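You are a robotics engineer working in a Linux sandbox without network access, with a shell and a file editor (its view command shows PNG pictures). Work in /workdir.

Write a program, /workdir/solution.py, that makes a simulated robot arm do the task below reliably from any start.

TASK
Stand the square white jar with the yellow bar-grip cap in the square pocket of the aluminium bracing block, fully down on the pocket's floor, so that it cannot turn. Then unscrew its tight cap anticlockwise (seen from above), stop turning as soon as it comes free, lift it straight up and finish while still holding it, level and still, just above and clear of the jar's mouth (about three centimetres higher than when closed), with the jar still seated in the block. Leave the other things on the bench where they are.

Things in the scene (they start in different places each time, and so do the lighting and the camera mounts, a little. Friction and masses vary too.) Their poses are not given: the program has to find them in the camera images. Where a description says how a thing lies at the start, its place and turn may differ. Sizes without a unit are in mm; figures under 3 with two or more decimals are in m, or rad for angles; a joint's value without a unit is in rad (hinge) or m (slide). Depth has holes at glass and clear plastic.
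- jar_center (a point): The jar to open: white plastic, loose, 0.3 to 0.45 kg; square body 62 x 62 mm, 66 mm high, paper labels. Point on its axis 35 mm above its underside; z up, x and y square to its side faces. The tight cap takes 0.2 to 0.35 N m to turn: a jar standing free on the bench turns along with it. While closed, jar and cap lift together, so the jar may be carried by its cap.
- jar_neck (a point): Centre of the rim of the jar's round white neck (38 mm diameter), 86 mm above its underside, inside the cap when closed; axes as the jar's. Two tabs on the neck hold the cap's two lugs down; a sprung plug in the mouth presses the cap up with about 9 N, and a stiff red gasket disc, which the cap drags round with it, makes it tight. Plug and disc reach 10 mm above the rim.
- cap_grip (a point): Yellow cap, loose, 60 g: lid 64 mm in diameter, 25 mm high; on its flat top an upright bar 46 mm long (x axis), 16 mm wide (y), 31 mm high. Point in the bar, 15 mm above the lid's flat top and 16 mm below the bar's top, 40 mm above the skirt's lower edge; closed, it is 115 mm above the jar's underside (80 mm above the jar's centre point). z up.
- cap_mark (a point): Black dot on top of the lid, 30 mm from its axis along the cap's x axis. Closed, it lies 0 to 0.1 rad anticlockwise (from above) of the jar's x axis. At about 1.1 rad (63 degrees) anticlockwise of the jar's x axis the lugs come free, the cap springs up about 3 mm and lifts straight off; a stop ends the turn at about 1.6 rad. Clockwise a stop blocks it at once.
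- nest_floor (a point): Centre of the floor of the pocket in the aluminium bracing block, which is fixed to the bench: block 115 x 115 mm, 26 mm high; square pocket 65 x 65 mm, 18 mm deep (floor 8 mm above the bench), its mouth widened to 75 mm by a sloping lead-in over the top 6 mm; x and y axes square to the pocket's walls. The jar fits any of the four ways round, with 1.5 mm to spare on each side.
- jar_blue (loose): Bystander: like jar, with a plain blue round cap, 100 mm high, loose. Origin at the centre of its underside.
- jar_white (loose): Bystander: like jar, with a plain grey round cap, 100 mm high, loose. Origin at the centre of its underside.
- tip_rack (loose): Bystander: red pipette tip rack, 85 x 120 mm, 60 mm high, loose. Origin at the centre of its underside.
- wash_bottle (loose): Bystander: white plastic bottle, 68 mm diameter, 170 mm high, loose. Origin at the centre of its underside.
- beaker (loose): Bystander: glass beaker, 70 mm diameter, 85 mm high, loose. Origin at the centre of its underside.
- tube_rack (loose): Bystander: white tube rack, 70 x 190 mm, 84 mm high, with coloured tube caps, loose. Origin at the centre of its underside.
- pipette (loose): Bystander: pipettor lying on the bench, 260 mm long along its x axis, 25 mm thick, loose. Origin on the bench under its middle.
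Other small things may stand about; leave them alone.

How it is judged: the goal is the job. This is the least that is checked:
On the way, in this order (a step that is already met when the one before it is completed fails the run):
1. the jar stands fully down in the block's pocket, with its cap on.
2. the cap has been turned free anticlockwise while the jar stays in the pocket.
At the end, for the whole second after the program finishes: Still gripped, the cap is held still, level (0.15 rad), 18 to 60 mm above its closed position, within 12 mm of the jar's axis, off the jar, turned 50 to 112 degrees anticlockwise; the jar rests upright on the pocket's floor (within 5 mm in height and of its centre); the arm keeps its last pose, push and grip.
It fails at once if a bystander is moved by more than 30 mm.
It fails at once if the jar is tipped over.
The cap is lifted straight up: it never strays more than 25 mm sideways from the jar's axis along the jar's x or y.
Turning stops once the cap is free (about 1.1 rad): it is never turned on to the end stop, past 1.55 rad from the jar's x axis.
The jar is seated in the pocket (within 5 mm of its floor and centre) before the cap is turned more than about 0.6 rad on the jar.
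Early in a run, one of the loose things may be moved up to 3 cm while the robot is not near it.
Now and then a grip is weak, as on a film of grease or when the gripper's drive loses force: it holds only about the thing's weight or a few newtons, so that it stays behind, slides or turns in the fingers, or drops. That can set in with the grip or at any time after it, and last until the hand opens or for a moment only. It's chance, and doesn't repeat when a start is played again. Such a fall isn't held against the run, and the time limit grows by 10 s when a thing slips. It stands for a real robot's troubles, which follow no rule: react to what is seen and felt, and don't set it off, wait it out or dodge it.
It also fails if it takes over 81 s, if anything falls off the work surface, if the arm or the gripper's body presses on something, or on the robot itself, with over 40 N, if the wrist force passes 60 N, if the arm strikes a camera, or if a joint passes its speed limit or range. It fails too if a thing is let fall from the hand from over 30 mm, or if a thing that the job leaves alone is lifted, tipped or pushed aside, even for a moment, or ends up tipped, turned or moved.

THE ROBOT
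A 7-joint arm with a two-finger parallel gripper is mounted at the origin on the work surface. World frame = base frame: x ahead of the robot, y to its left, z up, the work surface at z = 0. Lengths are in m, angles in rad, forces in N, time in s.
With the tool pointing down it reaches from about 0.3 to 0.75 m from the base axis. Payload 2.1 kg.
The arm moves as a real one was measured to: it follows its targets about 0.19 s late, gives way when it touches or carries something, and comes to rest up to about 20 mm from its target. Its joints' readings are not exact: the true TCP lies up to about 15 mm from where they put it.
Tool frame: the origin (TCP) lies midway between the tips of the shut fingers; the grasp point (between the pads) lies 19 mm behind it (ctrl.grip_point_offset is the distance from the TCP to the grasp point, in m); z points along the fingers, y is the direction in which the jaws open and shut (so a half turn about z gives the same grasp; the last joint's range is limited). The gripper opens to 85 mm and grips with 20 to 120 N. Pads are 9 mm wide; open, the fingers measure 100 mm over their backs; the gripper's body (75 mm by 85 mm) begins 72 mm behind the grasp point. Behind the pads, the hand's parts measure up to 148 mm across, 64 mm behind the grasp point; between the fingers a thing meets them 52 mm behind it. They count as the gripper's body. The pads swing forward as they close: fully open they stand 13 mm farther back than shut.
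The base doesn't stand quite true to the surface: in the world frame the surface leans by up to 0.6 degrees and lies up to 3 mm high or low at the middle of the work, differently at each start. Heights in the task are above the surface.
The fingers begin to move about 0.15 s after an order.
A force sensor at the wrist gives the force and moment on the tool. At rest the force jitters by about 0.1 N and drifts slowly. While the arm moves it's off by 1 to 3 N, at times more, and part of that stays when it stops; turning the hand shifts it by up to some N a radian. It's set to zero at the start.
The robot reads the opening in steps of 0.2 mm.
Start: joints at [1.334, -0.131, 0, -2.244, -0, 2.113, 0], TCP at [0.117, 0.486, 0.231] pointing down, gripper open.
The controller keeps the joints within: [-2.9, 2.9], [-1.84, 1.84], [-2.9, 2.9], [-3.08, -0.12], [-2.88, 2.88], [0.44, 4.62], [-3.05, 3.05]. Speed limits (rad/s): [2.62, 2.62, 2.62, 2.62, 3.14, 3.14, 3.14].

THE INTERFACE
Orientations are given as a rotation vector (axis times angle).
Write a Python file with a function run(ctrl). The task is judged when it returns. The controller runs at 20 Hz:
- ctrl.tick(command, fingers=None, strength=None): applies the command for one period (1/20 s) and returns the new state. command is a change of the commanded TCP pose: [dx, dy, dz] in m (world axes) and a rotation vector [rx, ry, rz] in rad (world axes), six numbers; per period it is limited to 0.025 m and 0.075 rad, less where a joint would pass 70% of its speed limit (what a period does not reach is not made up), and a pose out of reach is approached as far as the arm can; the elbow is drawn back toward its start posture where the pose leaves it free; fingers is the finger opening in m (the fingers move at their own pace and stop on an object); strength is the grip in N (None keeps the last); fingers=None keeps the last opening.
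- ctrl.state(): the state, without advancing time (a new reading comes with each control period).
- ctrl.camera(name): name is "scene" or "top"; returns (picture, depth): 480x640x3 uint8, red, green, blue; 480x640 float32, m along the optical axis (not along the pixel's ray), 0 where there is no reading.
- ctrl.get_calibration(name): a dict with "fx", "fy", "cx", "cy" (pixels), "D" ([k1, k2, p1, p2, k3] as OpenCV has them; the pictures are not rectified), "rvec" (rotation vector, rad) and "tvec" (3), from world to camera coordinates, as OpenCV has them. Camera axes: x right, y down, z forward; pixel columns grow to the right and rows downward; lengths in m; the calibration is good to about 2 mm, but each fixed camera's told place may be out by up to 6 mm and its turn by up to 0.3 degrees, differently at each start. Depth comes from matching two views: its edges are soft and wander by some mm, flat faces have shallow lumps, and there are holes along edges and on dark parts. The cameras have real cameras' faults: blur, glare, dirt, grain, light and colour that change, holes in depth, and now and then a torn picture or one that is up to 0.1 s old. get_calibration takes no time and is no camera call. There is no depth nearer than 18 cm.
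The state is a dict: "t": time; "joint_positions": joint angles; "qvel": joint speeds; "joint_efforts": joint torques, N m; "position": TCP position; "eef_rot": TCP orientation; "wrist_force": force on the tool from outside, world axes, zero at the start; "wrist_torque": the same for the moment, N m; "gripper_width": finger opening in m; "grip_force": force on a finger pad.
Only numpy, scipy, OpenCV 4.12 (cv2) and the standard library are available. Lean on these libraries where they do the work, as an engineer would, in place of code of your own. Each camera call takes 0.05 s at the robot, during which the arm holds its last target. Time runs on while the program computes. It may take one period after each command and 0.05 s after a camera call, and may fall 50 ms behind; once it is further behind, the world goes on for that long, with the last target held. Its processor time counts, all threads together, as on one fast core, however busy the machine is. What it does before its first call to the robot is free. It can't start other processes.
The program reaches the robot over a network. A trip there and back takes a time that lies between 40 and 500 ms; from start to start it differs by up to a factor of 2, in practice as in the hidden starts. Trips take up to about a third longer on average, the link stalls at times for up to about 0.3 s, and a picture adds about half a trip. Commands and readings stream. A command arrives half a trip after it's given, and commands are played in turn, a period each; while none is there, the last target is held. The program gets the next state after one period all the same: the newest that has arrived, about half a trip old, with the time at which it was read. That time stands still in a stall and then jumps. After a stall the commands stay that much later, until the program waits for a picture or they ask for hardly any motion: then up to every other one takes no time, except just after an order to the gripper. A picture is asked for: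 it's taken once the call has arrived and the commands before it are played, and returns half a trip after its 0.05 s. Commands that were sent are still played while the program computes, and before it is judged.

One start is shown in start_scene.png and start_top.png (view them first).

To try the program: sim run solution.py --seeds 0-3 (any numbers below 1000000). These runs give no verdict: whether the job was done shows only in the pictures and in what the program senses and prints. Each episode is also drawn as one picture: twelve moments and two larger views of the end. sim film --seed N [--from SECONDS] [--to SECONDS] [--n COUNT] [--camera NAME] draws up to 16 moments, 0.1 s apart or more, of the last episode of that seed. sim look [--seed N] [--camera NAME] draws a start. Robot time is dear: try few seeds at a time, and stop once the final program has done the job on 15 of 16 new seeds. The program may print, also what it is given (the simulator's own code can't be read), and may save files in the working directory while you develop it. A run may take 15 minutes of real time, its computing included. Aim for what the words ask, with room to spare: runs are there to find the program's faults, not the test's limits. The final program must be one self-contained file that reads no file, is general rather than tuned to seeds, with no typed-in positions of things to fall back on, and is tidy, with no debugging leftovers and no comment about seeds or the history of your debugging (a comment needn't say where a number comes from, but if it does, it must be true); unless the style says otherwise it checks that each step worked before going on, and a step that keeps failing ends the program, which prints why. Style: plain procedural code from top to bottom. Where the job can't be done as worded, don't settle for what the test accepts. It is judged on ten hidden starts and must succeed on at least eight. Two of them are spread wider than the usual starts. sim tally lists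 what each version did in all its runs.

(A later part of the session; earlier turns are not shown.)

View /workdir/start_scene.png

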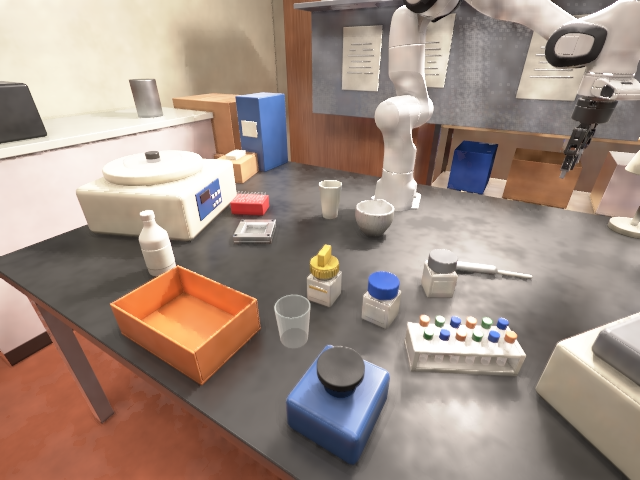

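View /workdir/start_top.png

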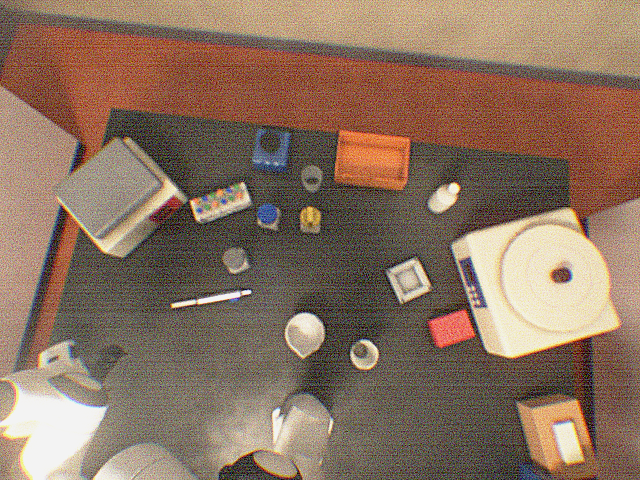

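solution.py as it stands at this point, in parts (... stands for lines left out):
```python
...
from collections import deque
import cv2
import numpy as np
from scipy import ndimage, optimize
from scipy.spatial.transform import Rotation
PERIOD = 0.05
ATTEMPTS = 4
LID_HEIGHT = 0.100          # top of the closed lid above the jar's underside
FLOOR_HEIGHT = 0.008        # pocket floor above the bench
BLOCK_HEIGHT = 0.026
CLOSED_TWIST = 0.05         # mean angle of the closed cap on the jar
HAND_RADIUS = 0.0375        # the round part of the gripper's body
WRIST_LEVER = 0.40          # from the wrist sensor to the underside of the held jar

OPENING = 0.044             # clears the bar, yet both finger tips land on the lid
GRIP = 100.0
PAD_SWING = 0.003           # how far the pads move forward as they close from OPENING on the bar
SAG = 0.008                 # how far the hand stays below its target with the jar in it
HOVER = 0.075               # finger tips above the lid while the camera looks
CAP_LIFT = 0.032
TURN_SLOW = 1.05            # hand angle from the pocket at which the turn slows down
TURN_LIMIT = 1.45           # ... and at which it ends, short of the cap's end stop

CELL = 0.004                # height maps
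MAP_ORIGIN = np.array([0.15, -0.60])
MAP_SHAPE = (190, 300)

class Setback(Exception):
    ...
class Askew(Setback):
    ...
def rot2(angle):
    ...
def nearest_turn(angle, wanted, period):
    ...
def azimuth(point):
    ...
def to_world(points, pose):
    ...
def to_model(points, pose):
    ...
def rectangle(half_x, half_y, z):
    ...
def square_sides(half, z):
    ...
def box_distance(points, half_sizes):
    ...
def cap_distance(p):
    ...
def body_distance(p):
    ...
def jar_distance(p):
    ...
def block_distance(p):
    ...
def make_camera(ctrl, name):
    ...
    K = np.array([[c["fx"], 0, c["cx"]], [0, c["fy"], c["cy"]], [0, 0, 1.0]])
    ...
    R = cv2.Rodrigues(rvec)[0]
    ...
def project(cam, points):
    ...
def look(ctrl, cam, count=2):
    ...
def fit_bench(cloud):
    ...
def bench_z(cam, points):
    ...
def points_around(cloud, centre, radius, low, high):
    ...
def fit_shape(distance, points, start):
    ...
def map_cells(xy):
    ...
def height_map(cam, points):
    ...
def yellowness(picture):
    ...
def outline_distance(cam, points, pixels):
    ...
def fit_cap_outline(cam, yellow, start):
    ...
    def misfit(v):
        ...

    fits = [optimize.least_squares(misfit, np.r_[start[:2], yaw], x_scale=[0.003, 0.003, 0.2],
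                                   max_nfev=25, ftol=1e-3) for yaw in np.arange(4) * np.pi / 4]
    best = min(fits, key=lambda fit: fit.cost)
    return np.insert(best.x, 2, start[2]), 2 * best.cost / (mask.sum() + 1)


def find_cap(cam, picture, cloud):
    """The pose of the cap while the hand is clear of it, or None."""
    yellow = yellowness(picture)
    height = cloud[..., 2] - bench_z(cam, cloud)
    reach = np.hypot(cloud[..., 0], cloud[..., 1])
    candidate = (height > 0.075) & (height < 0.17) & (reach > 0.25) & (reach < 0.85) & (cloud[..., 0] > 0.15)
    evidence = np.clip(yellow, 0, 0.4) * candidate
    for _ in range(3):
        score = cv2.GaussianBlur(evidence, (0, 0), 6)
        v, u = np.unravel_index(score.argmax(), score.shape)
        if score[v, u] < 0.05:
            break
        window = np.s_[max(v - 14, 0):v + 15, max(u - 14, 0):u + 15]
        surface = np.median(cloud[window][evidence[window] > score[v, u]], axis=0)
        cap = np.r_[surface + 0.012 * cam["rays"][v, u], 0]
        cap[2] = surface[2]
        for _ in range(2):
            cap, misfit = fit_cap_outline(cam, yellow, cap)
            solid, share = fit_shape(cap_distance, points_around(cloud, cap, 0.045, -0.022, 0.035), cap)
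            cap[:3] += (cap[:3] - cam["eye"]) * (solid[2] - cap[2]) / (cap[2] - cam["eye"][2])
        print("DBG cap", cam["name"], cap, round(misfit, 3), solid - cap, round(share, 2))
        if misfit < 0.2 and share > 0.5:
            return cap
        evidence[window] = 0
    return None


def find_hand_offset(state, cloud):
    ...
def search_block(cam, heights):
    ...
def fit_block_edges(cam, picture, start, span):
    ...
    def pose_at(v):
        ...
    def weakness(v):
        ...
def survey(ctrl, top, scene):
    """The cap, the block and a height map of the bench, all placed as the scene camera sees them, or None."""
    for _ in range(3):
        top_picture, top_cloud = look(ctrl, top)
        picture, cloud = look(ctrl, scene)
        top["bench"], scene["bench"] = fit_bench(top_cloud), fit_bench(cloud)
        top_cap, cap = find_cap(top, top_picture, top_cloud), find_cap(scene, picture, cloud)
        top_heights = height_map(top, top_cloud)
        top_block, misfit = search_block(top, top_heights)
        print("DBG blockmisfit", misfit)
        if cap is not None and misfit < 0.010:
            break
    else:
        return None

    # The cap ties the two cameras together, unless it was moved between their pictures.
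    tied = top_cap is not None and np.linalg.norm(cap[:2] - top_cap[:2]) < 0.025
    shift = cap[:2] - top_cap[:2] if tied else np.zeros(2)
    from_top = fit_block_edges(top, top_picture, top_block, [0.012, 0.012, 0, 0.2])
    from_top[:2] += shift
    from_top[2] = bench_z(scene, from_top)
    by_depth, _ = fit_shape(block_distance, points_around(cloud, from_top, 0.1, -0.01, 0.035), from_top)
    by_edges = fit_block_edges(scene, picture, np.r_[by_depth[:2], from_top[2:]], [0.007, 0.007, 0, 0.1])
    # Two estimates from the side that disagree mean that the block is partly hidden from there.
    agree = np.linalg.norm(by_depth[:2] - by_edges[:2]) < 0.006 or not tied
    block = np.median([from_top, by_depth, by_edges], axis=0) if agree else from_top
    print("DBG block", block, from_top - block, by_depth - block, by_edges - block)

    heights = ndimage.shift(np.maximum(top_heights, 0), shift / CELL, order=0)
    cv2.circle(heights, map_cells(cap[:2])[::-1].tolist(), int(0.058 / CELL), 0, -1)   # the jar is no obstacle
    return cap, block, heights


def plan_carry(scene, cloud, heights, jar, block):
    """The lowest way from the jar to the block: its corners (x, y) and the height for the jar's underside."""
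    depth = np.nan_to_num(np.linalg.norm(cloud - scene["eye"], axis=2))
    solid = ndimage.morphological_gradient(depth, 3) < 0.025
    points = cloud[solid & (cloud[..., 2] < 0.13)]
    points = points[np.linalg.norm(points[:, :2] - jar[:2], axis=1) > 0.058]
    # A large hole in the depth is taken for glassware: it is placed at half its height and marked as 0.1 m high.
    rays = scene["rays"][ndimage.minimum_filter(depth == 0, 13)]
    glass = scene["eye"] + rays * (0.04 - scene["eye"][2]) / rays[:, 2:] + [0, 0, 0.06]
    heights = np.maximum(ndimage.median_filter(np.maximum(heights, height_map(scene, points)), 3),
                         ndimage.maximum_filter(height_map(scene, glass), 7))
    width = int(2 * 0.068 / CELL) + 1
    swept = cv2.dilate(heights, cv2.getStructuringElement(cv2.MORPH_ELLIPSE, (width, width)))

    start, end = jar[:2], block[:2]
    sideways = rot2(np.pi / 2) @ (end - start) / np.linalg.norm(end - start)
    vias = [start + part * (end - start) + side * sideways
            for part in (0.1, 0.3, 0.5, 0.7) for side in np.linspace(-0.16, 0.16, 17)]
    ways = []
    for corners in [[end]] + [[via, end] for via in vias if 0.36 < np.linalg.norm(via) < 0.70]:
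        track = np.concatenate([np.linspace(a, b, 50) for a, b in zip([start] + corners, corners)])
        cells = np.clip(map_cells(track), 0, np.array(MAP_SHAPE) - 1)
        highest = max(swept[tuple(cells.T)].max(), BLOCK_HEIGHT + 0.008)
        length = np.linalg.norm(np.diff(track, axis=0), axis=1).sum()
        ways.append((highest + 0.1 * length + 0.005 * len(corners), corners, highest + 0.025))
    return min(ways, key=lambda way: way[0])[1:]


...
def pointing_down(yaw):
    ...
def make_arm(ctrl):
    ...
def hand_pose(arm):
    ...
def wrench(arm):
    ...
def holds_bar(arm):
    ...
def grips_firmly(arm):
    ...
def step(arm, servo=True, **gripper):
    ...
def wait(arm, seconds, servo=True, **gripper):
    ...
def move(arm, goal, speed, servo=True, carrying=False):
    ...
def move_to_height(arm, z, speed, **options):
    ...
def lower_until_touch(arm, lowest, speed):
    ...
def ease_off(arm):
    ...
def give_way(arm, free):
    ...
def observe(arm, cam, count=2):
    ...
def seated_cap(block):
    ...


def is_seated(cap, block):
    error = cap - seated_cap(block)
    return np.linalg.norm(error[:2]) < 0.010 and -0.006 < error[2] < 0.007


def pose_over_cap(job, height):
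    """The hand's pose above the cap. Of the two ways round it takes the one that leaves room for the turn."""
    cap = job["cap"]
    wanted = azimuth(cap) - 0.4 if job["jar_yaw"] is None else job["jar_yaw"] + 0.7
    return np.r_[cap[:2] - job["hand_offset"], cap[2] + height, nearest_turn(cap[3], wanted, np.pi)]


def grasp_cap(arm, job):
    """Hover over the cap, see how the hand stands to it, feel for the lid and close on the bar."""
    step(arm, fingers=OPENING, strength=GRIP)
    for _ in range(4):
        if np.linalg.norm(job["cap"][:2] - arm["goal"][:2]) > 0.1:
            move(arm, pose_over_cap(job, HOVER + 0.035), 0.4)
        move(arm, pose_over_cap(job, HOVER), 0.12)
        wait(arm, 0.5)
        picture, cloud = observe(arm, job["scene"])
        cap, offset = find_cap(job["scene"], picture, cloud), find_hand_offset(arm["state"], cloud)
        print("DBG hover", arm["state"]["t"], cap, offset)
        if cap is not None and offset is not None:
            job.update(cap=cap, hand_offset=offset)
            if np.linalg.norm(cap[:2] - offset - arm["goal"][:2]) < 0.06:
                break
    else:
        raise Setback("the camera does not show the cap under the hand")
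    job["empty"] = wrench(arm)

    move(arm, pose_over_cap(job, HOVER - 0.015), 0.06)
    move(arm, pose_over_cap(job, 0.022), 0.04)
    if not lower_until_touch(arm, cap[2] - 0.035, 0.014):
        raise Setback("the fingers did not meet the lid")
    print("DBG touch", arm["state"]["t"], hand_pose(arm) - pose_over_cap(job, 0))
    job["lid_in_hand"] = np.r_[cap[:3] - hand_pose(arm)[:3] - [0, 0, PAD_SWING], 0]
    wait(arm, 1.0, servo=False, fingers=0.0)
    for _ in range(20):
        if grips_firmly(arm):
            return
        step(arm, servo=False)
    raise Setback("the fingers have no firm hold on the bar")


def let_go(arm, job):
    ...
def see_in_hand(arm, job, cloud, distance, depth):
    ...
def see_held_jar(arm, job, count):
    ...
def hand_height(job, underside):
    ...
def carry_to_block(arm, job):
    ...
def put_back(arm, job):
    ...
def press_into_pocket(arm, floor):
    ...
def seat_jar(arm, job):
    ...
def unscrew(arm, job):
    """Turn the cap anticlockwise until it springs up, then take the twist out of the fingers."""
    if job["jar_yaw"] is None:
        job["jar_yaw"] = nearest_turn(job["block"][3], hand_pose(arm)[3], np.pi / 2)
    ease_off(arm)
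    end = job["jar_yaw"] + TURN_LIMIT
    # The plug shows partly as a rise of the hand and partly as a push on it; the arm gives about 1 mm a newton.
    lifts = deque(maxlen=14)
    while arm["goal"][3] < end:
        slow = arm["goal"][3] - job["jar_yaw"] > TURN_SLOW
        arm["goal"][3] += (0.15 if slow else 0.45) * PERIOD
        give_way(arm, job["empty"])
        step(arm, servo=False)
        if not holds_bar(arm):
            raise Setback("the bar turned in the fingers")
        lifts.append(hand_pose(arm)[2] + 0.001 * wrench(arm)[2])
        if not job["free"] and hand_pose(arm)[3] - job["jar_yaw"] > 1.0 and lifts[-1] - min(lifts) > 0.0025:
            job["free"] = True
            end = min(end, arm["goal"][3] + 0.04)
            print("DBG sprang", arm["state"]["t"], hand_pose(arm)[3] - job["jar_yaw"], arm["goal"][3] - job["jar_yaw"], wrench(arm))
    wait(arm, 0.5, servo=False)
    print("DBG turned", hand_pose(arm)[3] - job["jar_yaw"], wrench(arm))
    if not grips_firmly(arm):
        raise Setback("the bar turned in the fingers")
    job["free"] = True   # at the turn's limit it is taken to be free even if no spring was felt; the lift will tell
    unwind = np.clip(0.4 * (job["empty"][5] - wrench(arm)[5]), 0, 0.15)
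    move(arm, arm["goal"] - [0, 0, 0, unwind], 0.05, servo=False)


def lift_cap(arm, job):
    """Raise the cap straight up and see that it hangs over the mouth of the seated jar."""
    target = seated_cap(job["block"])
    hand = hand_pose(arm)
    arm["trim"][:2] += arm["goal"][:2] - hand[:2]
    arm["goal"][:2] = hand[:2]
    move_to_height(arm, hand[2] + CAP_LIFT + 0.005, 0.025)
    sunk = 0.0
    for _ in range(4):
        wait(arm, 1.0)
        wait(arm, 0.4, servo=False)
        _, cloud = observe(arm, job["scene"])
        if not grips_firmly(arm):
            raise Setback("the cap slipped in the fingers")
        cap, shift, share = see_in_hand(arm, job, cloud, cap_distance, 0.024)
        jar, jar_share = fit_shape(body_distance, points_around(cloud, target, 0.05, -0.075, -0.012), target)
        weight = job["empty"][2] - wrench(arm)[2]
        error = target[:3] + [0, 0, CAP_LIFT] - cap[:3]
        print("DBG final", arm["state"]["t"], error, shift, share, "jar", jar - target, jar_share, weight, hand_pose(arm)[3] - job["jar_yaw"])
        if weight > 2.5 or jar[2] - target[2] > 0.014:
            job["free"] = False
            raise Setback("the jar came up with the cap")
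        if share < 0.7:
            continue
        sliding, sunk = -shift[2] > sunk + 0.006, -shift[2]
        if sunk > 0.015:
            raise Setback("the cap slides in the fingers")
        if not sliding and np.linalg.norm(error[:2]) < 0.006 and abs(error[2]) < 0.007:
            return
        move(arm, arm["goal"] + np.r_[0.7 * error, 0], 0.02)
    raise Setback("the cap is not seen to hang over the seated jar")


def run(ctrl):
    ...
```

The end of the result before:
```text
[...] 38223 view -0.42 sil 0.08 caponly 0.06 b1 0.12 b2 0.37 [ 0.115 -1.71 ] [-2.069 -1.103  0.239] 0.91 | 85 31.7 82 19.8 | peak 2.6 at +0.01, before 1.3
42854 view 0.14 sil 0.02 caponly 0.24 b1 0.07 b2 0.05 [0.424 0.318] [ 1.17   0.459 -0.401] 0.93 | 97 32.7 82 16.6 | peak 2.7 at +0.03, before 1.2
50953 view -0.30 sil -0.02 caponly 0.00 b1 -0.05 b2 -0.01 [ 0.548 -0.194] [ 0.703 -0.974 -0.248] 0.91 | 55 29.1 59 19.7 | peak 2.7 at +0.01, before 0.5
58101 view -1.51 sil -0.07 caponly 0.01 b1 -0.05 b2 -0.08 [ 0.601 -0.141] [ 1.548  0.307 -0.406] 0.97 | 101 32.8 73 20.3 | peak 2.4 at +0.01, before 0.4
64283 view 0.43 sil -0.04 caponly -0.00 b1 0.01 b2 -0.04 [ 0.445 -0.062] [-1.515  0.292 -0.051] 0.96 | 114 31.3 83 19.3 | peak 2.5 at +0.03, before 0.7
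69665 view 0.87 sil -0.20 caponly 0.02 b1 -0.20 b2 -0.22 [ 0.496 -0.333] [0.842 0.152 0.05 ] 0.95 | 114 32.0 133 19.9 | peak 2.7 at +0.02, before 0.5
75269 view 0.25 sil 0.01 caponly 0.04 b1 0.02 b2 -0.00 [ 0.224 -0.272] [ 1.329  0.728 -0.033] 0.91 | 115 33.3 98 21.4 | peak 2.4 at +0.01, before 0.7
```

```bash
cd /workdir; python3 - <<'E'
s=open('solution.py').read()
def rep(a,b):
    global s
    assert s.count(a)==1,a
    s=s.replace(a,b)
rep('''def find_cap(cam, picture, cloud):
    """The pose of the cap while the hand is clear of it, or None."""''','''def refine_bar_yaw(cam, cloud, cap, depth_yaw, closed):
    """The outline tells the bar's direction well only end-on. The depth tells it better broadside,
    and best from the square body, which a closed cap is nearly in line with."""
    broadside = np.sin(cap[3] - azimuth(cam["eye"] - cap[:3])) ** 2
    yaw = cap[3] + broadside * (nearest_turn(depth_yaw, cap[3], np.pi) - cap[3])
    if closed:
        jar, share = fit_shape(jar_distance, points_around(cloud, cap, 0.055, -0.078, 0.035), np.r_[cap[:3], yaw])
        if share > 0.7:
            return jar[3]
    return yaw


def find_cap(cam, picture, cloud, closed=True):
    """The pose of the cap while the hand is clear of it, or None."""''')
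rep('''            return cap
        evidence''','''            return np.r_[cap[:3], refine_bar_yaw(cam, cloud, cap, solid[3], closed)]
        evidence''')
rep('''        cap, offset = find_cap(job["scene"], picture, cloud), find_hand_offset(arm["state"], cloud)
''','''        cap = find_cap(job["scene"], picture, cloud, closed=job["jar_yaw"] is None)
        offset = find_hand_offset(arm["state"], cloud)
''')
rep('''    """The hand's pose above the cap. Of the two ways round it takes the one that leaves room for the turn."""
    cap = job["cap"]
    wanted = azimuth(cap) - 0.4 if job["jar_yaw"] is None else job["jar_yaw"] + 0.7
    return np.r_[cap[:2] - job["hand_offset"], cap[2] + height, nearest_turn(cap[3], wanted, np.pi)]
''','''    """The hand's pose above the cap, the way round that is nearer to the yaw `wanted`."""
    cap = job["cap"]
    return np.r_[cap[:2] - job["hand_offset"], cap[2] + height, nearest_turn(cap[3], wanted, np.pi)]
''')
rep("def pose_over_cap(job, height):","def pose_over_cap(job, height, wanted):")
rep('''    for _ in range(4):
        if np.linalg.norm(job["cap"][:2] - arm["goal"][:2]) > 0.1:
            move(arm, pose_over_cap(job, HOVER + 0.035), 0.4)
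        move(arm, pose_over_cap(job, HOVER), 0.12)
''','''    # This way round leaves the last joint room for the turn.
    yaw = azimuth(job["cap"]) - 0.3 if job["jar_yaw"] is None else job["jar_yaw"] + 0.7
    for _ in range(4):
        if np.linalg.norm(job["cap"][:2] - arm["goal"][:2]) > 0.1:
            move(arm, pose_over_cap(job, HOVER + 0.035, yaw), 0.4)
        move(arm, pose_over_cap(job, HOVER, yaw), 0.12)
''')
rep('''    move(arm, pose_over_cap(job, HOVER - 0.015), 0.06)
    move(arm, pose_over_cap(job, 0.022), 0.04)
''','''    if job["jar_yaw"] is None and not is_seated(cap, job["block"]):
        yaw = arm["goal"][3]   # the room is made on the way to the block
    move(arm, pose_over_cap(job, HOVER - 0.015, yaw), 0.06)
    move(arm, pose_over_cap(job, 0.022, yaw), 0.04)
''')
rep("pose_over_cap(job, 0))","pose_over_cap(job, 0, yaw))")
rep("2 * 0.068 / CELL","2 * CARRY_ROOM / CELL")
rep("CAP_LIFT = 0.032\n","CARRY_ROOM = 0.076          # kept free around the carried jar's axis\nCAP_LIFT = 0.032\n")
rep("    # The plug shows partly as a rise of the hand and partly as a push on it; the arm gives about 1 mm a newton.\n","    # The plug shows mostly as a rise of the hand and partly as a push on it.\n")
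rep("0.001 * wrench(arm)[2]","0.0003 * wrench(arm)[2]")
rep("> 1.0 and lifts[-1] - min(lifts) > 0.0025","> 0.85 and lifts[-1] - min(lifts) > 0.0018")
rep('''        jar, jar_share = fit_shape(body_distance, points_around(cloud, target, 0.05, -0.075, -0.012), target)
''','''        # Where the closed cap's skirt was, a seated jar shows its narrow neck and a lifted one its body.
        girth = np.linalg.norm(points_around(cloud, target, 0.05, -0.026, -0.010)[:, :2] - target[:2], axis=1)
''')
rep('''"jar", jar - target, jar_share,''','''"girth", len(girth), np.median(girth),''')
rep('''        if weight > 2.5 or jar[2] - target[2] > 0.014:''','''        if share < 0.7 or len(girth) < 15:
            continue
        if weight > 2.8 or np.median(girth) > 0.027:''')
rep('''        if share < 0.7:
            continue
        sliding''','''        sliding''')
open('solution.py','w').write(s)
h=open('harness.txt').read()
h=h.replace('''    def tick(c,**k):
''','''    stage={'n':None,'i':0,'open':False}
    def wrap(name):
        f=globals()[name]
        def g(*a,**k):
            stage.update(n=name,i=0);return f(*a,**k)
        globals()[name]=g
    for n in('grasp_cap','carry_to_block','seat_jar','unscrew','lift_cap','let_go'):wrap(n)
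    todo=list(FAULTS)
    def tick(c,**k):
        stage['i']+=1
        if todo and todo[0][0]==stage['n'] and stage['i']>=todo[0][1]:
            f=todo.pop(0);print('FAULT',f,ctrl.state()['t'])
            if f[2]=='limit': globals()['TURN_LIMIT']=f[3]
            else: k=dict(k,fingers=f[2])
''')
open('harness.txt','w').write(h)
E
cat > go.sh <<'E'
(cat solution.py; echo "FAULTS=${2:-[]}"; cat harness.txt) > dev$3.py; sim run dev$3.py --seeds $1 | grep -v "DBG cap top\|blockmisfit\|DBG rim"
E
bash go.sh 10 "[('carry_to_block',1,.018),('unscrew',50,.026)]"; bash go.sh 3 "[('carry_to_block',65,.03),('lift_cap',30,.03)]";  bash go.sh 11 "[('seat_jar',12,.03)]"; bash go.sh 15 "[('seat_jar',1,'limit',.9),('let_go',1,'limit',1.45)]"
```

```text
seed 10: ran (66.13 s, 1.98 s of it while the program computed)
  peaks (forces smoothed over 0.04 s; joint_speed as a share of its limit): {'wrist_N': 7.8, 'joint_speed': 0.31}
  printed:
    DBG cap scene [0.4295 0.3462 0.1042 1.8617] 0.013 [-0.0023 -0.0007  0.      0.0832] 0.95
    DBG block [ 0.5125 -0.2669 -0.002   1.4109] [ 0.0038 -0.0055  0.     -0.0028] [0.     0.     0.0004 0.0295] [-0.0007  0.0014  0.      0.    ]
    DBG cap scene [0.4266 0.346  0.1032 1.7761] 0.019 [ 0.0008 -0.0011  0.      0.2019] 0.96
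    DBG hover 7.45 [0.4266 0.346  0.1032 2.0826] [-0.0027  0.0051]
    DBG touch 12.15 [0.0001 0.0004 0.0043 0.0001]
    FAULT ('carry_to_block', 1, 0.018) 13.1667
    DBG held 14.8 [-0.0026 -0.0028 -0.0169 -0.0048] 0.97 to block [-0.0876  0.6124 -0.0027 -2.5261] 0.615
    Setback at 14.8 s: the jar slides in the fingers.
    DBG cap scene [0.4257 0.345  0.1037 2.0478] 0.026 [-0.0013 -0.0012  0.     -0.0579] 0.97
    DBG hover 21.875 [0.4257 0.345  0.1037 2.0842] [-0.0028  0.0052]
    DBG touch 26.6417 [ 0.0005 -0.0002  0.0037 -0.0016]
    DBG held 29.275 [-0.0035 -0.0025 -0.0008  0.026 ] 0.98 to block [-0.0906  0.6099  0.0046 -2.4931] 0.648
    DBG plan [array([ 0.5125, -0.2669])] 0.12909725
    DBG held 38.2833 [-0.0034  0.007  -0.0012  0.0345] 0.95 to block [-0.0009  0.0062  0.0432 -3.1087] 0.033
    DBG press 42.425 0.5499999999999999 0.0 0.0026212048746490357
    DBG pressed [0.0015 0.0005 0.0023 0.0124]
    DBG held 43.375 [-0.0038  0.006  -0.0015 -0.0235] 0.9 to block [ 0.001  -0.0009  0.0023 -3.1701] -0.028
    FAULT ('unscrew', 50, 0.026) 45.9333
    Setback at 46.4 s: the bar turned in the fingers.
    DBG cap scene [ 0.5158 -0.2668  0.1079  1.9966] 0.019 [-0.0011 -0.0001  0.      0.0868] 0.91
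    DBG hover 50.3583 [ 0.5158 -0.2668  0.1079  2.0719] [-0.004   0.0047]
    DBG touch 54.975 [-0.0005 -0.0009  0.0052 -0.0015]
    DBG sprang 58.925 1.176272187597307 1.298563745457356 [-2.4466 -0.5945  2.7149 -0.2058  0.9619 -0.307 ]
    DBG turned 1.2853893080660443 [-1.1001 -0.6974  2.062  -0.307   0.635  -0.3255]
    DBG final 64.5917 [-0.0018 -0.0037 -0.0002] [ 0.0018  0.0051 -0.0018 17.9237] 0.9663865546218487 girth 81 0.019959958345775713 0.8716529194699952 1.2161686182056353
    Done: the cap is held above the open jar.
    LOG 25458 64.5917
seed 10 drawn, picture: /workdir/pics/film_24_10.png
1 run
seed 3: stopped at 70.65 s: the program stopped with an error, or used up its computing time (70.65 s, 20.27 s of it while the program computed)
  peaks (forces smoothed over 0.04 s; joint_speed as a share of its limit): {'wrist_N': 8.7, 'joint_speed': 0.24}
  printed:
    Traceback (most recent call last):
      File "/workdir/dev.py", line 773, in run
        pickle.dump(dict(L=L,S=S,cal=cal),open('data/r_%s.pkl'%tag,'wb'))
        ~~~~~~~~~~~^^^^^^^^^^^^^^^^^^^^^^^^^^^^^^^^^^^^^^^^^^^^^^^^^^^^^^
    OSError: [Errno 27] File too large
    DBG cap scene [0.6367 0.1734 0.099  0.3985] 0.025 [-0.002   0.0007  0.     -0.1564] 0.96
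    DBG block [ 0.5292 -0.0424 -0.0022  0.0776] [-0.0032 -0.0014  0.      0.0171] [ 0.      0.     -0.0008 -0.0194] [0.     0.0002 0.     0.    ]
    DBG cap scene [0.6371 0.1735 0.0995 3.5487] 0.023 [-0.0026  0.0001  0.     -0.0055] 0.97
    DBG hover 7.45 [0.6371 0.1735 0.0995 3.5589] [-0.0012  0.0033]
    DBG touch 12.6167 [-0.0003 -0.0003  0.0041 -0.001 ]
    DBG held 15.4333 [-0.0021  0.0024  0.0001 -0.0016] 0.97 to block [ 0.1074  0.2204 -0.0004  0.2893] 0.289
    DBG plan [array([ 0.5292, -0.0424])] 0.059000000000000004
    FAULT ('carry_to_block', 65, 0.03) 17.575
    Setback at 20.4 s: the jar slipped out of the fingers.
    DBG cap scene [ 0.6594 -0.4099  0.1244 -1.1338] 0.482 [ -0.0218  -0.0317   0.     -23.9912] 0.46
    DBG cap scene [0.7332 0.5036 0.1139 0.9434] 0.263 [-0.0209  0.011   0.     -7.3935] 0.57
    DBG cap scene [0.6615 0.5073 0.1186 2.3042] 0.612 [-0.0034  0.0262  0.      1.    ] 0.8
    DBG hover 23.85 None [0.0008 0.0038]
    DBG cap scene [ 0.6512 -0.4221  0.1203 -1.0724] 0.46 [-0.0286 -0.0285  0.     22.3531] 0.53
    DBG cap scene [0.7331 0.5036 0.1138 0.9272] 0.257 [-0.0215  0.0108  0.     39.0677] 0.59
    DBG cap scene [0.6619 0.5069 0.1189 2.2844] 0.624 [-0.0042  0.0273  0.      1.0133] 0.79
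    DBG hover 27.6917 None [0.0008 0.0035]
    DBG cap scene [ 0.6475 -0.4253  0.1178  2.0594] 0.461 [ -0.0253  -0.0238   0.     -24.7214] 0.53
    DBG cap scene [0.733  0.5037 0.1137 0.9477] 0.259 [   -0.0198     0.0107     0.     -1234.2447] 0.6
    DBG cap scene [0.6618 0.507  0.1188 2.2844] 0.624 [-0.0041  0.025   0.     -1.3583] 0.86
    DBG hover 31.4667 None [0.0002 0.0043]
    DBG cap scene [ 0.6491 -0.4235  0.119   2.0174] 0.458 [ -0.0327  -0.0321   0.     -25.0589] 0.66
    DBG cap scene [0.7332 0.5039 0.1138 0.9496] 0.294 [  -0.0213    0.0103    0.     -453.1606] 0.56
    DBG cap scene [0.6613 0.507  0.1185 2.2817] 0.631 [-0.0037  0.0262  0.      0.9992] 0.8
    DBG hover 35.1083 None [0.0009 0.0036]
    Setback at 35.1 s: the camera does not show the cap under the hand.
    DBG cap scene [ 0.6495 -0.4232  0.1191  2.0237] 0.459 [ -0.0195  -0.0238   0.     -25.0577] 0.6
    DBG cap scene [0.7334 0.5036 0.1141 0.929 ] 0.325 [  -0.0213    0.011     0.     1798.9017] 0.56
    DBG cap scene [0.6614 0.5075 0.1185 2.3112] 0.615 [-0.0035  0.0247  0.     -1.3708] 0.85
    DBG hover 40.2 None [0.0021 0.0035]
    DBG cap scene [ 0.649  -0.43    0.1184 -1.0117] 0.423 [-0.025  -0.0245  0.     24.6777] 0.5
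    DBG cap scene [0.7065 0.5126 0.0892 0.9378] 0.22 [-0.0128  0.0308  0.      0.0043] 1.0
    DBG cap scene [0.6609 0.5071 0.1188 2.2827] 0.627 [-0.0042  0.0245  0.     -2.0419] 0.77
    DBG hover 43.8667 None [0.0011 0.0043]
    DBG cap scene [ 0.6493 -0.4267  0.1194 -1.0239] 0.452 [-0.0277 -0.0265  0.     22.3315] 0.52
    DBG cap scene [0.7336 0.5037 0.1141 0.9485] 0.292 [  -0.0214    0.0105    0.     2295.0637] 0.58
    DBG cap scene [0.6609 0.5071 0.1184 2.2825] 0.63 [-0.0039  0.0254  0.      1.0382] 0.79
    DBG hover 47.6417 None [0.0017 0.0034]
    DBG cap scene [ 0.6461 -0.4241  0.1175  2.047 ] 0.475 [ -0.0255  -0.025    0.     -24.7308] 0.54
    DBG cap scene [0.7328 0.5041 0.1134 0.9426] 0.306 [  -0.0212    0.0109    0.     -105.5754] 0.57
    DBG cap scene [0.6614 0.5073 0.1185 2.3036] 0.623 [-0.0035  0.0252  0.     -1.3854] 0.83
    DBG hover 51.4 None [0.0008 0.0036]
    Setback at 51.4 s: the camera does not show the cap under the hand.
    DBG cap scene [ 0.6596 -0.4077  0.1255 -1.1038] 0.482 [ -0.0202  -0.0296   0.     -23.5384] 0.45
    DBG cap scene [0.7325 0.5035 0.1134 0.9403] 0.279 [ -0.0212   0.0113   0.     105.5488] 0.56
    DBG cap scene [0.6615 0.507  0.1186 2.2879] 0.629 [-0.0038  0.0254  0.     -1.3742] 0.86
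    DBG hover 56.4083 None [0.0012 0.0031]
    DBG cap scene [ 0.6476 -0.4288  0.1179 -1.0692] 0.455 [-0.03   -0.0269  0.     21.9254] 0.6
    DBG cap scene [0.7326 0.5035 0.1135 0.9257] 0.272 [ -0.02     0.0104   0.     265.1496] 0.58
    DBG cap scene [0.6608 0.5073 0.1183 2.2955] 0.625 [-0.0039  0.0261  0.      1.03  ] 0.79
    DBG hover 60.1917 None [0.0012 0.0031]
    DBG cap scene [ 0.6554 -0.4131  0.1244  2.0183] 0.459 [ -0.0152  -0.025    0.     -23.4592] 0.46
    DBG cap scene [0.7327 0.5041 0.1135 0.9383] 0.303 [  -0.0204    0.0107    0.     -547.707 ] 0.55
    DBG cap scene [0.6616 0.507  0.1189 2.2982] 0.621 [-0.004   0.0251  0.     -1.3411] 0.85
    DBG hover 63.9083 None [0.0005 0.004 ]
    DBG cap scene [ 0.6501 -0.4267  0.1194  2.0568] 0.429 [-0.0272 -0.0274  0.     24.7153] 0.49
    DBG cap scene [0.7333 0.5032 0.1143 0.9241] 0.269 [   -0.0218     0.0112     0.     -1805.7252] 0.59
    DBG cap scene [0.6611 0.507  0.1184 2.2796] 0.628 [-0.0035  0.0259  0.      1.058 ] 0.79
    DBG hover 67.4583 None [0.0012 0.0034]
    Setback at 67.5 s: the camera does not show the cap under the hand.
    Stopped: 4 attempts have failed, for the reasons above.
    LOG 18229 70.4833
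seed 3 drawn, picture: /workdir/pics/film_25_3.png
1 run
seed 11: stopped at 66.63 s: the program stopped with an error, or used up its computing time (66.63 s, 15.44 s of it while the program computed)
  peaks (forces smoothed over 0.04 s; joint_speed as a share of its limit): {'wrist_N': 8.27, 'joint_speed': 0.22}
  printed:
    Traceback (most recent call last):
      File "/workdir/dev.py", line 773, in run
        pickle.dump(dict(L=L,S=S,cal=cal),open('data/r_%s.pkl'%tag,'wb'))
        ~~~~~~~~~~~^^^^^^^^^^^^^^^^^^^^^^^^^^^^^^^^^^^^^^^^^^^^^^^^^^^^^^
    OSError: [Errno 27] File too large
    DBG cap scene [0.494  0.0788 0.0968 0.9554] 0.059 [-0.0008 -0.0023  0.     -0.0028] 0.97
    DBG block [ 0.4313 -0.2127 -0.0011  0.0001] [ 0.     -0.0032  0.      0.    ] [ 0.0007  0.     -0.      0.0118] [-0.0004  0.      0.     -0.0088]
    DBG cap scene [0.493  0.0785 0.096  0.9678] 0.073 [ 0.0001 -0.0009  0.     -0.0483] 0.97
    DBG hover 7.375 [0.493  0.0785 0.096  0.8618] [-0.0006 -0.0034]
    DBG touch 12.175 [ 0.0003 -0.      0.004  -0.0003]
    DBG held 14.9667 [-0.0058  0.0044 -0.0001  0.0481] 0.91 to block [ 0.0551  0.2976 -0.      0.8622] -0.709
    DBG plan [array([ 0.4313, -0.2127])] 0.059000000000000004
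    FAULT ('seat_jar', 12, 0.03) 18.5417
    Setback at 20.5 s: the jar slipped out of the fingers.
    DBG cap scene [0.6964 0.5121 0.1159 0.5359] 0.339 [ -0.0192   0.0197   0.     -27.9619] 0.7
    DBG cap scene [ 0.6259 -0.3861  0.1332 -0.2118] 0.435 [-0.015  -0.0537  0.      0.0945] 0.58
    DBG cap scene [ 0.5219 -0.6965  0.1387  1.059 ] 0.482 [0. 0. 0. 0.] 0.0
    DBG hover 24.0083 None [ 0.0009 -0.0027]
    DBG cap scene [0.696  0.5121 0.1157 0.5287] 0.335 [ -0.0186   0.0187   0.     -27.9359] 0.7
    DBG cap scene [ 0.6208 -0.3938  0.1305 -0.2108] 0.43 [-0.0096 -0.0538  0.     -0.6679] 0.61
    DBG cap scene [ 0.5232 -0.7004  0.1386  1.0648] 0.504 [0. 0. 0. 0.] 0.0
    DBG hover 27.3333 None [ 0.0001 -0.0013]
    DBG cap scene [ 0.6226 -0.3912  0.1322 -0.2142] 0.438 [-0.0136 -0.0546  0.      2.6505] 0.59
    DBG cap scene [0.6958 0.5121 0.1158 0.5055] 0.35 [ -0.0182   0.0195   0.     -27.9119] 0.7
    DBG cap scene [ 0.5235 -0.7     0.1388  1.0628] 0.515 [0. 0. 0. 0.] 0.0
    DBG hover 30.6667 None [ 0.0009 -0.0009]
    DBG cap scene [0.6953 0.5121 0.1157 0.4958] 0.357 [ -0.0178   0.0191   0.     -27.8979] 0.7
    DBG cap scene [ 0.6261 -0.3861  0.1334 -0.2174] 0.44 [-0.0127 -0.0466  0.      2.8989] 0.53
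    DBG cap scene [ 0.5256 -0.697   0.1394  1.055 ] 0.511 [0. 0. 0. 0.] 0.0
    DBG hover 33.9583 None [ 0.001  -0.0027]
    Setback at 34.0 s: the camera does not show the cap under the hand.
    DBG cap scene [ 0.6225 -0.3911  0.1315 -0.2023] 0.427 [-0.0097 -0.0403  0.     -0.275 ] 0.5
    DBG cap scene [0.6954 0.5122 0.1157 0.4835] 0.297 [ -0.0184   0.0188   0.     -27.8832] 0.7
    DBG cap scene [ 0.5198 -0.6921  0.1361  2.3462] 0.676 [0. 0. 0. 0.] 0.0
    DBG hover 38.6083 None [ 0.0004 -0.0015]
    DBG cap scene [0.6958 0.5121 0.1157 0.5088] 0.314 [ -0.0181   0.0192   0.     -27.9036] 0.7
    DBG cap scene [ 0.6138 -0.4044  0.1249 -0.2234] 0.431 [-0.0054 -0.0367  0.      0.0982] 0.64
    DBG cap scene [ 0.5225 -0.6843  0.1386 -0.6139] 0.684 [0. 0. 0. 0.] 0.0
    DBG hover 42.0417 None [-0.0004 -0.0011]
    DBG cap scene [0.6969 0.5121 0.116  0.5961] 0.309 [ -0.023    0.021    0.     -27.4663] 0.62
    DBG cap scene [ 0.642  -0.3617  0.1442 -0.2196] 0.461 [0. 0. 0. 0.] 0.0
    DBG cap scene [ 0.5042 -0.6978  0.1397  1.0196] 0.424 [0. 0. 0. 0.] 0.0
    DBG hover 45.5667 None [ 0.0006 -0.0011]
    DBG cap scene [0.6939 0.5125 0.1155 0.4479] 0.309 [ -0.0166   0.0192   0.     -27.8593] 0.69
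    DBG cap scene [ 0.6338 -0.3739  0.1385 -0.2124] 0.461 [-0.0153 -0.025   0.      0.036 ] 0.85
    DBG cap scene [ 0.5204 -0.6969  0.1388  1.062 ] 0.464 [0. 0. 0. 0.] 0.0
    DBG hover 49.0 None [ 0.001  -0.0016]
    Setback at 49.0 s: the camera does not show the cap under the hand.
    DBG cap scene [ 0.6197 -0.3954  0.1294 -0.2029] 0.427 [-0.0064 -0.0351  0.     -6.6853] 0.51
    DBG cap scene [0.6964 0.5122 0.1156 0.6054] 0.323 [ -0.0229   0.0207   0.     -27.4644] 0.61
    DBG cap scene [ 0.5073 -0.7052  0.1363  4.1111] 0.453 [0. 0. 0. 0.] 0.0
    DBG hover 53.575 None [ 0.0003 -0.0016]
    DBG cap scene [0.6958 0.5121 0.1161 0.5036] 0.347 [ -0.022    0.0203   0.     -27.3842] 0.61
    DBG cap scene [ 0.6232 -0.3901  0.1326 -0.2438] 0.439 [-0.0133 -0.0503  0.      0.0942] 0.56
    DBG cap scene [ 0.5116 -0.7013  0.1384  1.0357] 0.417 [0. 0. 0. 0.] 0.0
    DBG hover 57.05 None [ 0.0015 -0.0024]
    DBG cap scene [0.6959 0.5121 0.1156 0.5294] 0.337 [ -0.0186   0.0196   0.     -27.9522] 0.7
    DBG cap scene [ 0.6372 -0.3693  0.1419 -0.22  ] 0.46 [0. 0. 0. 0.] 0.0
    DBG cap scene [ 0.6446 -0.4634  0.1877 -0.1619] 1.013 [0. 0. 0. 0.] 0.0
    DBG hover 60.4667 None [ 0.0011 -0.0013]
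    DBG cap scene [0.6961 0.5122 0.1158 0.59  ] 0.33 [ -0.0184   0.0193   0.     -28.0035] 0.7
    DBG cap scene [ 0.6204 -0.3944  0.1305 -0.2174] 0.428 [-0.0113 -0.0462  0.      6.4917] 0.58
    DBG cap scene [ 0.5621 -0.6296  0.1387  2.2342] 0.718 [0. 0. 0. 0.] 0.0
    DBG hover 63.9417 None [ 0.0007 -0.0017]
    Setback at 63.9 s: the camera does not show the cap under the hand.
    Stopped: 4 attempts have failed, for the reasons above.
    LOG 38223 66.4333
seed 11 drawn, picture: /workdir/pics/film_26_11.png
1 run
seed 15: ran (56.33 s, 1.43 s of it while the program computed)
  peaks (forces smoothed over 0.04 s; joint_speed as a share of its limit): {'wrist_N': 8.71, 'joint_speed': 0.24}
  printed:
    DBG cap scene [ 0.5603  0.1033  0.0969 -0.0736] 0.025 [-0.0036  0.0001  0.      0.0407] 0.96
    DBG block [ 0.4532 -0.0627 -0.0069  0.3432] [ 0.0001 -0.0031  0.      0.0062] [-0.0001  0.      0.0001 -0.0044] [0.     0.0002 0.     0.    ]
    DBG cap scene [0.5596 0.1029 0.0964 3.0704] 0.025 [-0.0026  0.0005  0.      0.0686] 0.96
    DBG hover 7.225 [0.5596 0.1029 0.0964 3.1541] [-0.0037  0.0003]
    DBG touch 11.9 [-0.0001  0.0015  0.0059 -0.006 ]
    DBG held 14.7667 [-0.0023  0.0019  0.0005  0.0079] 0.97 to block [ 0.1051  0.1685  0.0026 -0.3724] -0.372
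    DBG plan [array([ 0.4532, -0.0627])] 0.08812649
    FAULT ('seat_jar', 1, 'limit', 0.9) 17.4833
    DBG held 19.7083 [-0.0007  0.0048 -0.0016 -0.0077] 0.95 to block [-0.007   0.0042  0.0456 -0.0265] -0.027
    DBG press 23.9333 0.35 0.0 -0.0004857707989178728
    DBG pressed [ 0.002  -0.0007 -0.0008  0.0003]
    DBG held 24.9833 [-0.0031  0.0057 -0.0023 -0.0131] 0.9 to block [-0.0003 -0.     -0.0013 -0.0131] -0.013
    DBG turned 0.8500814030917729 [ 0.1972 -1.4767 -3.155  -0.6903 -0.0688 -0.3949]
    DBG final 32.9583 [ 0.0005 -0.002   0.0126] [ 0.0002  0.0019  0.001  -0.196 ] 0.9405204460966543 girth 158 0.03338571825959498 4.185538756185762 0.7507367427785383
    Setback at 33.0 s: the jar came up with the cap.
    FAULT ('let_go', 1, 'limit', 1.45) 32.9583
    DBG cap scene [ 0.4483 -0.0656  0.0987  1.0589] 0.018 [0.0039 0.0035 0.     0.1174] 0.94
    DBG hover 40.2167 [ 0.4483 -0.0656  0.0987  1.0878] [-0.005   0.0015]
    DBG touch 44.675 [ 0.001  -0.0006  0.0087 -0.0007]
    DBG sprang 48.85 1.2253804901678618 1.3520860540559783 [-0.6004 -1.9932  3.0112 -0.6176  0.078  -0.3188]
    DBG turned 1.343792287814194 [-0.9515  0.0202  3.4277 -0.0808  0.1934 -0.3189]
    DBG final 54.7667 [ 0.0015 -0.0005  0.0031] [-0.0028  0.0065  0.0016 -0.0709] 0.9817351598173516 girth 79 0.019156122553782063 0.9225643199415798 1.263840917829557
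    Done: the cap is held above the open jar.
    LOG 64283 54.7667
seed 15 drawn, picture: /workdir/pics/film_27_15.png
1 run
```

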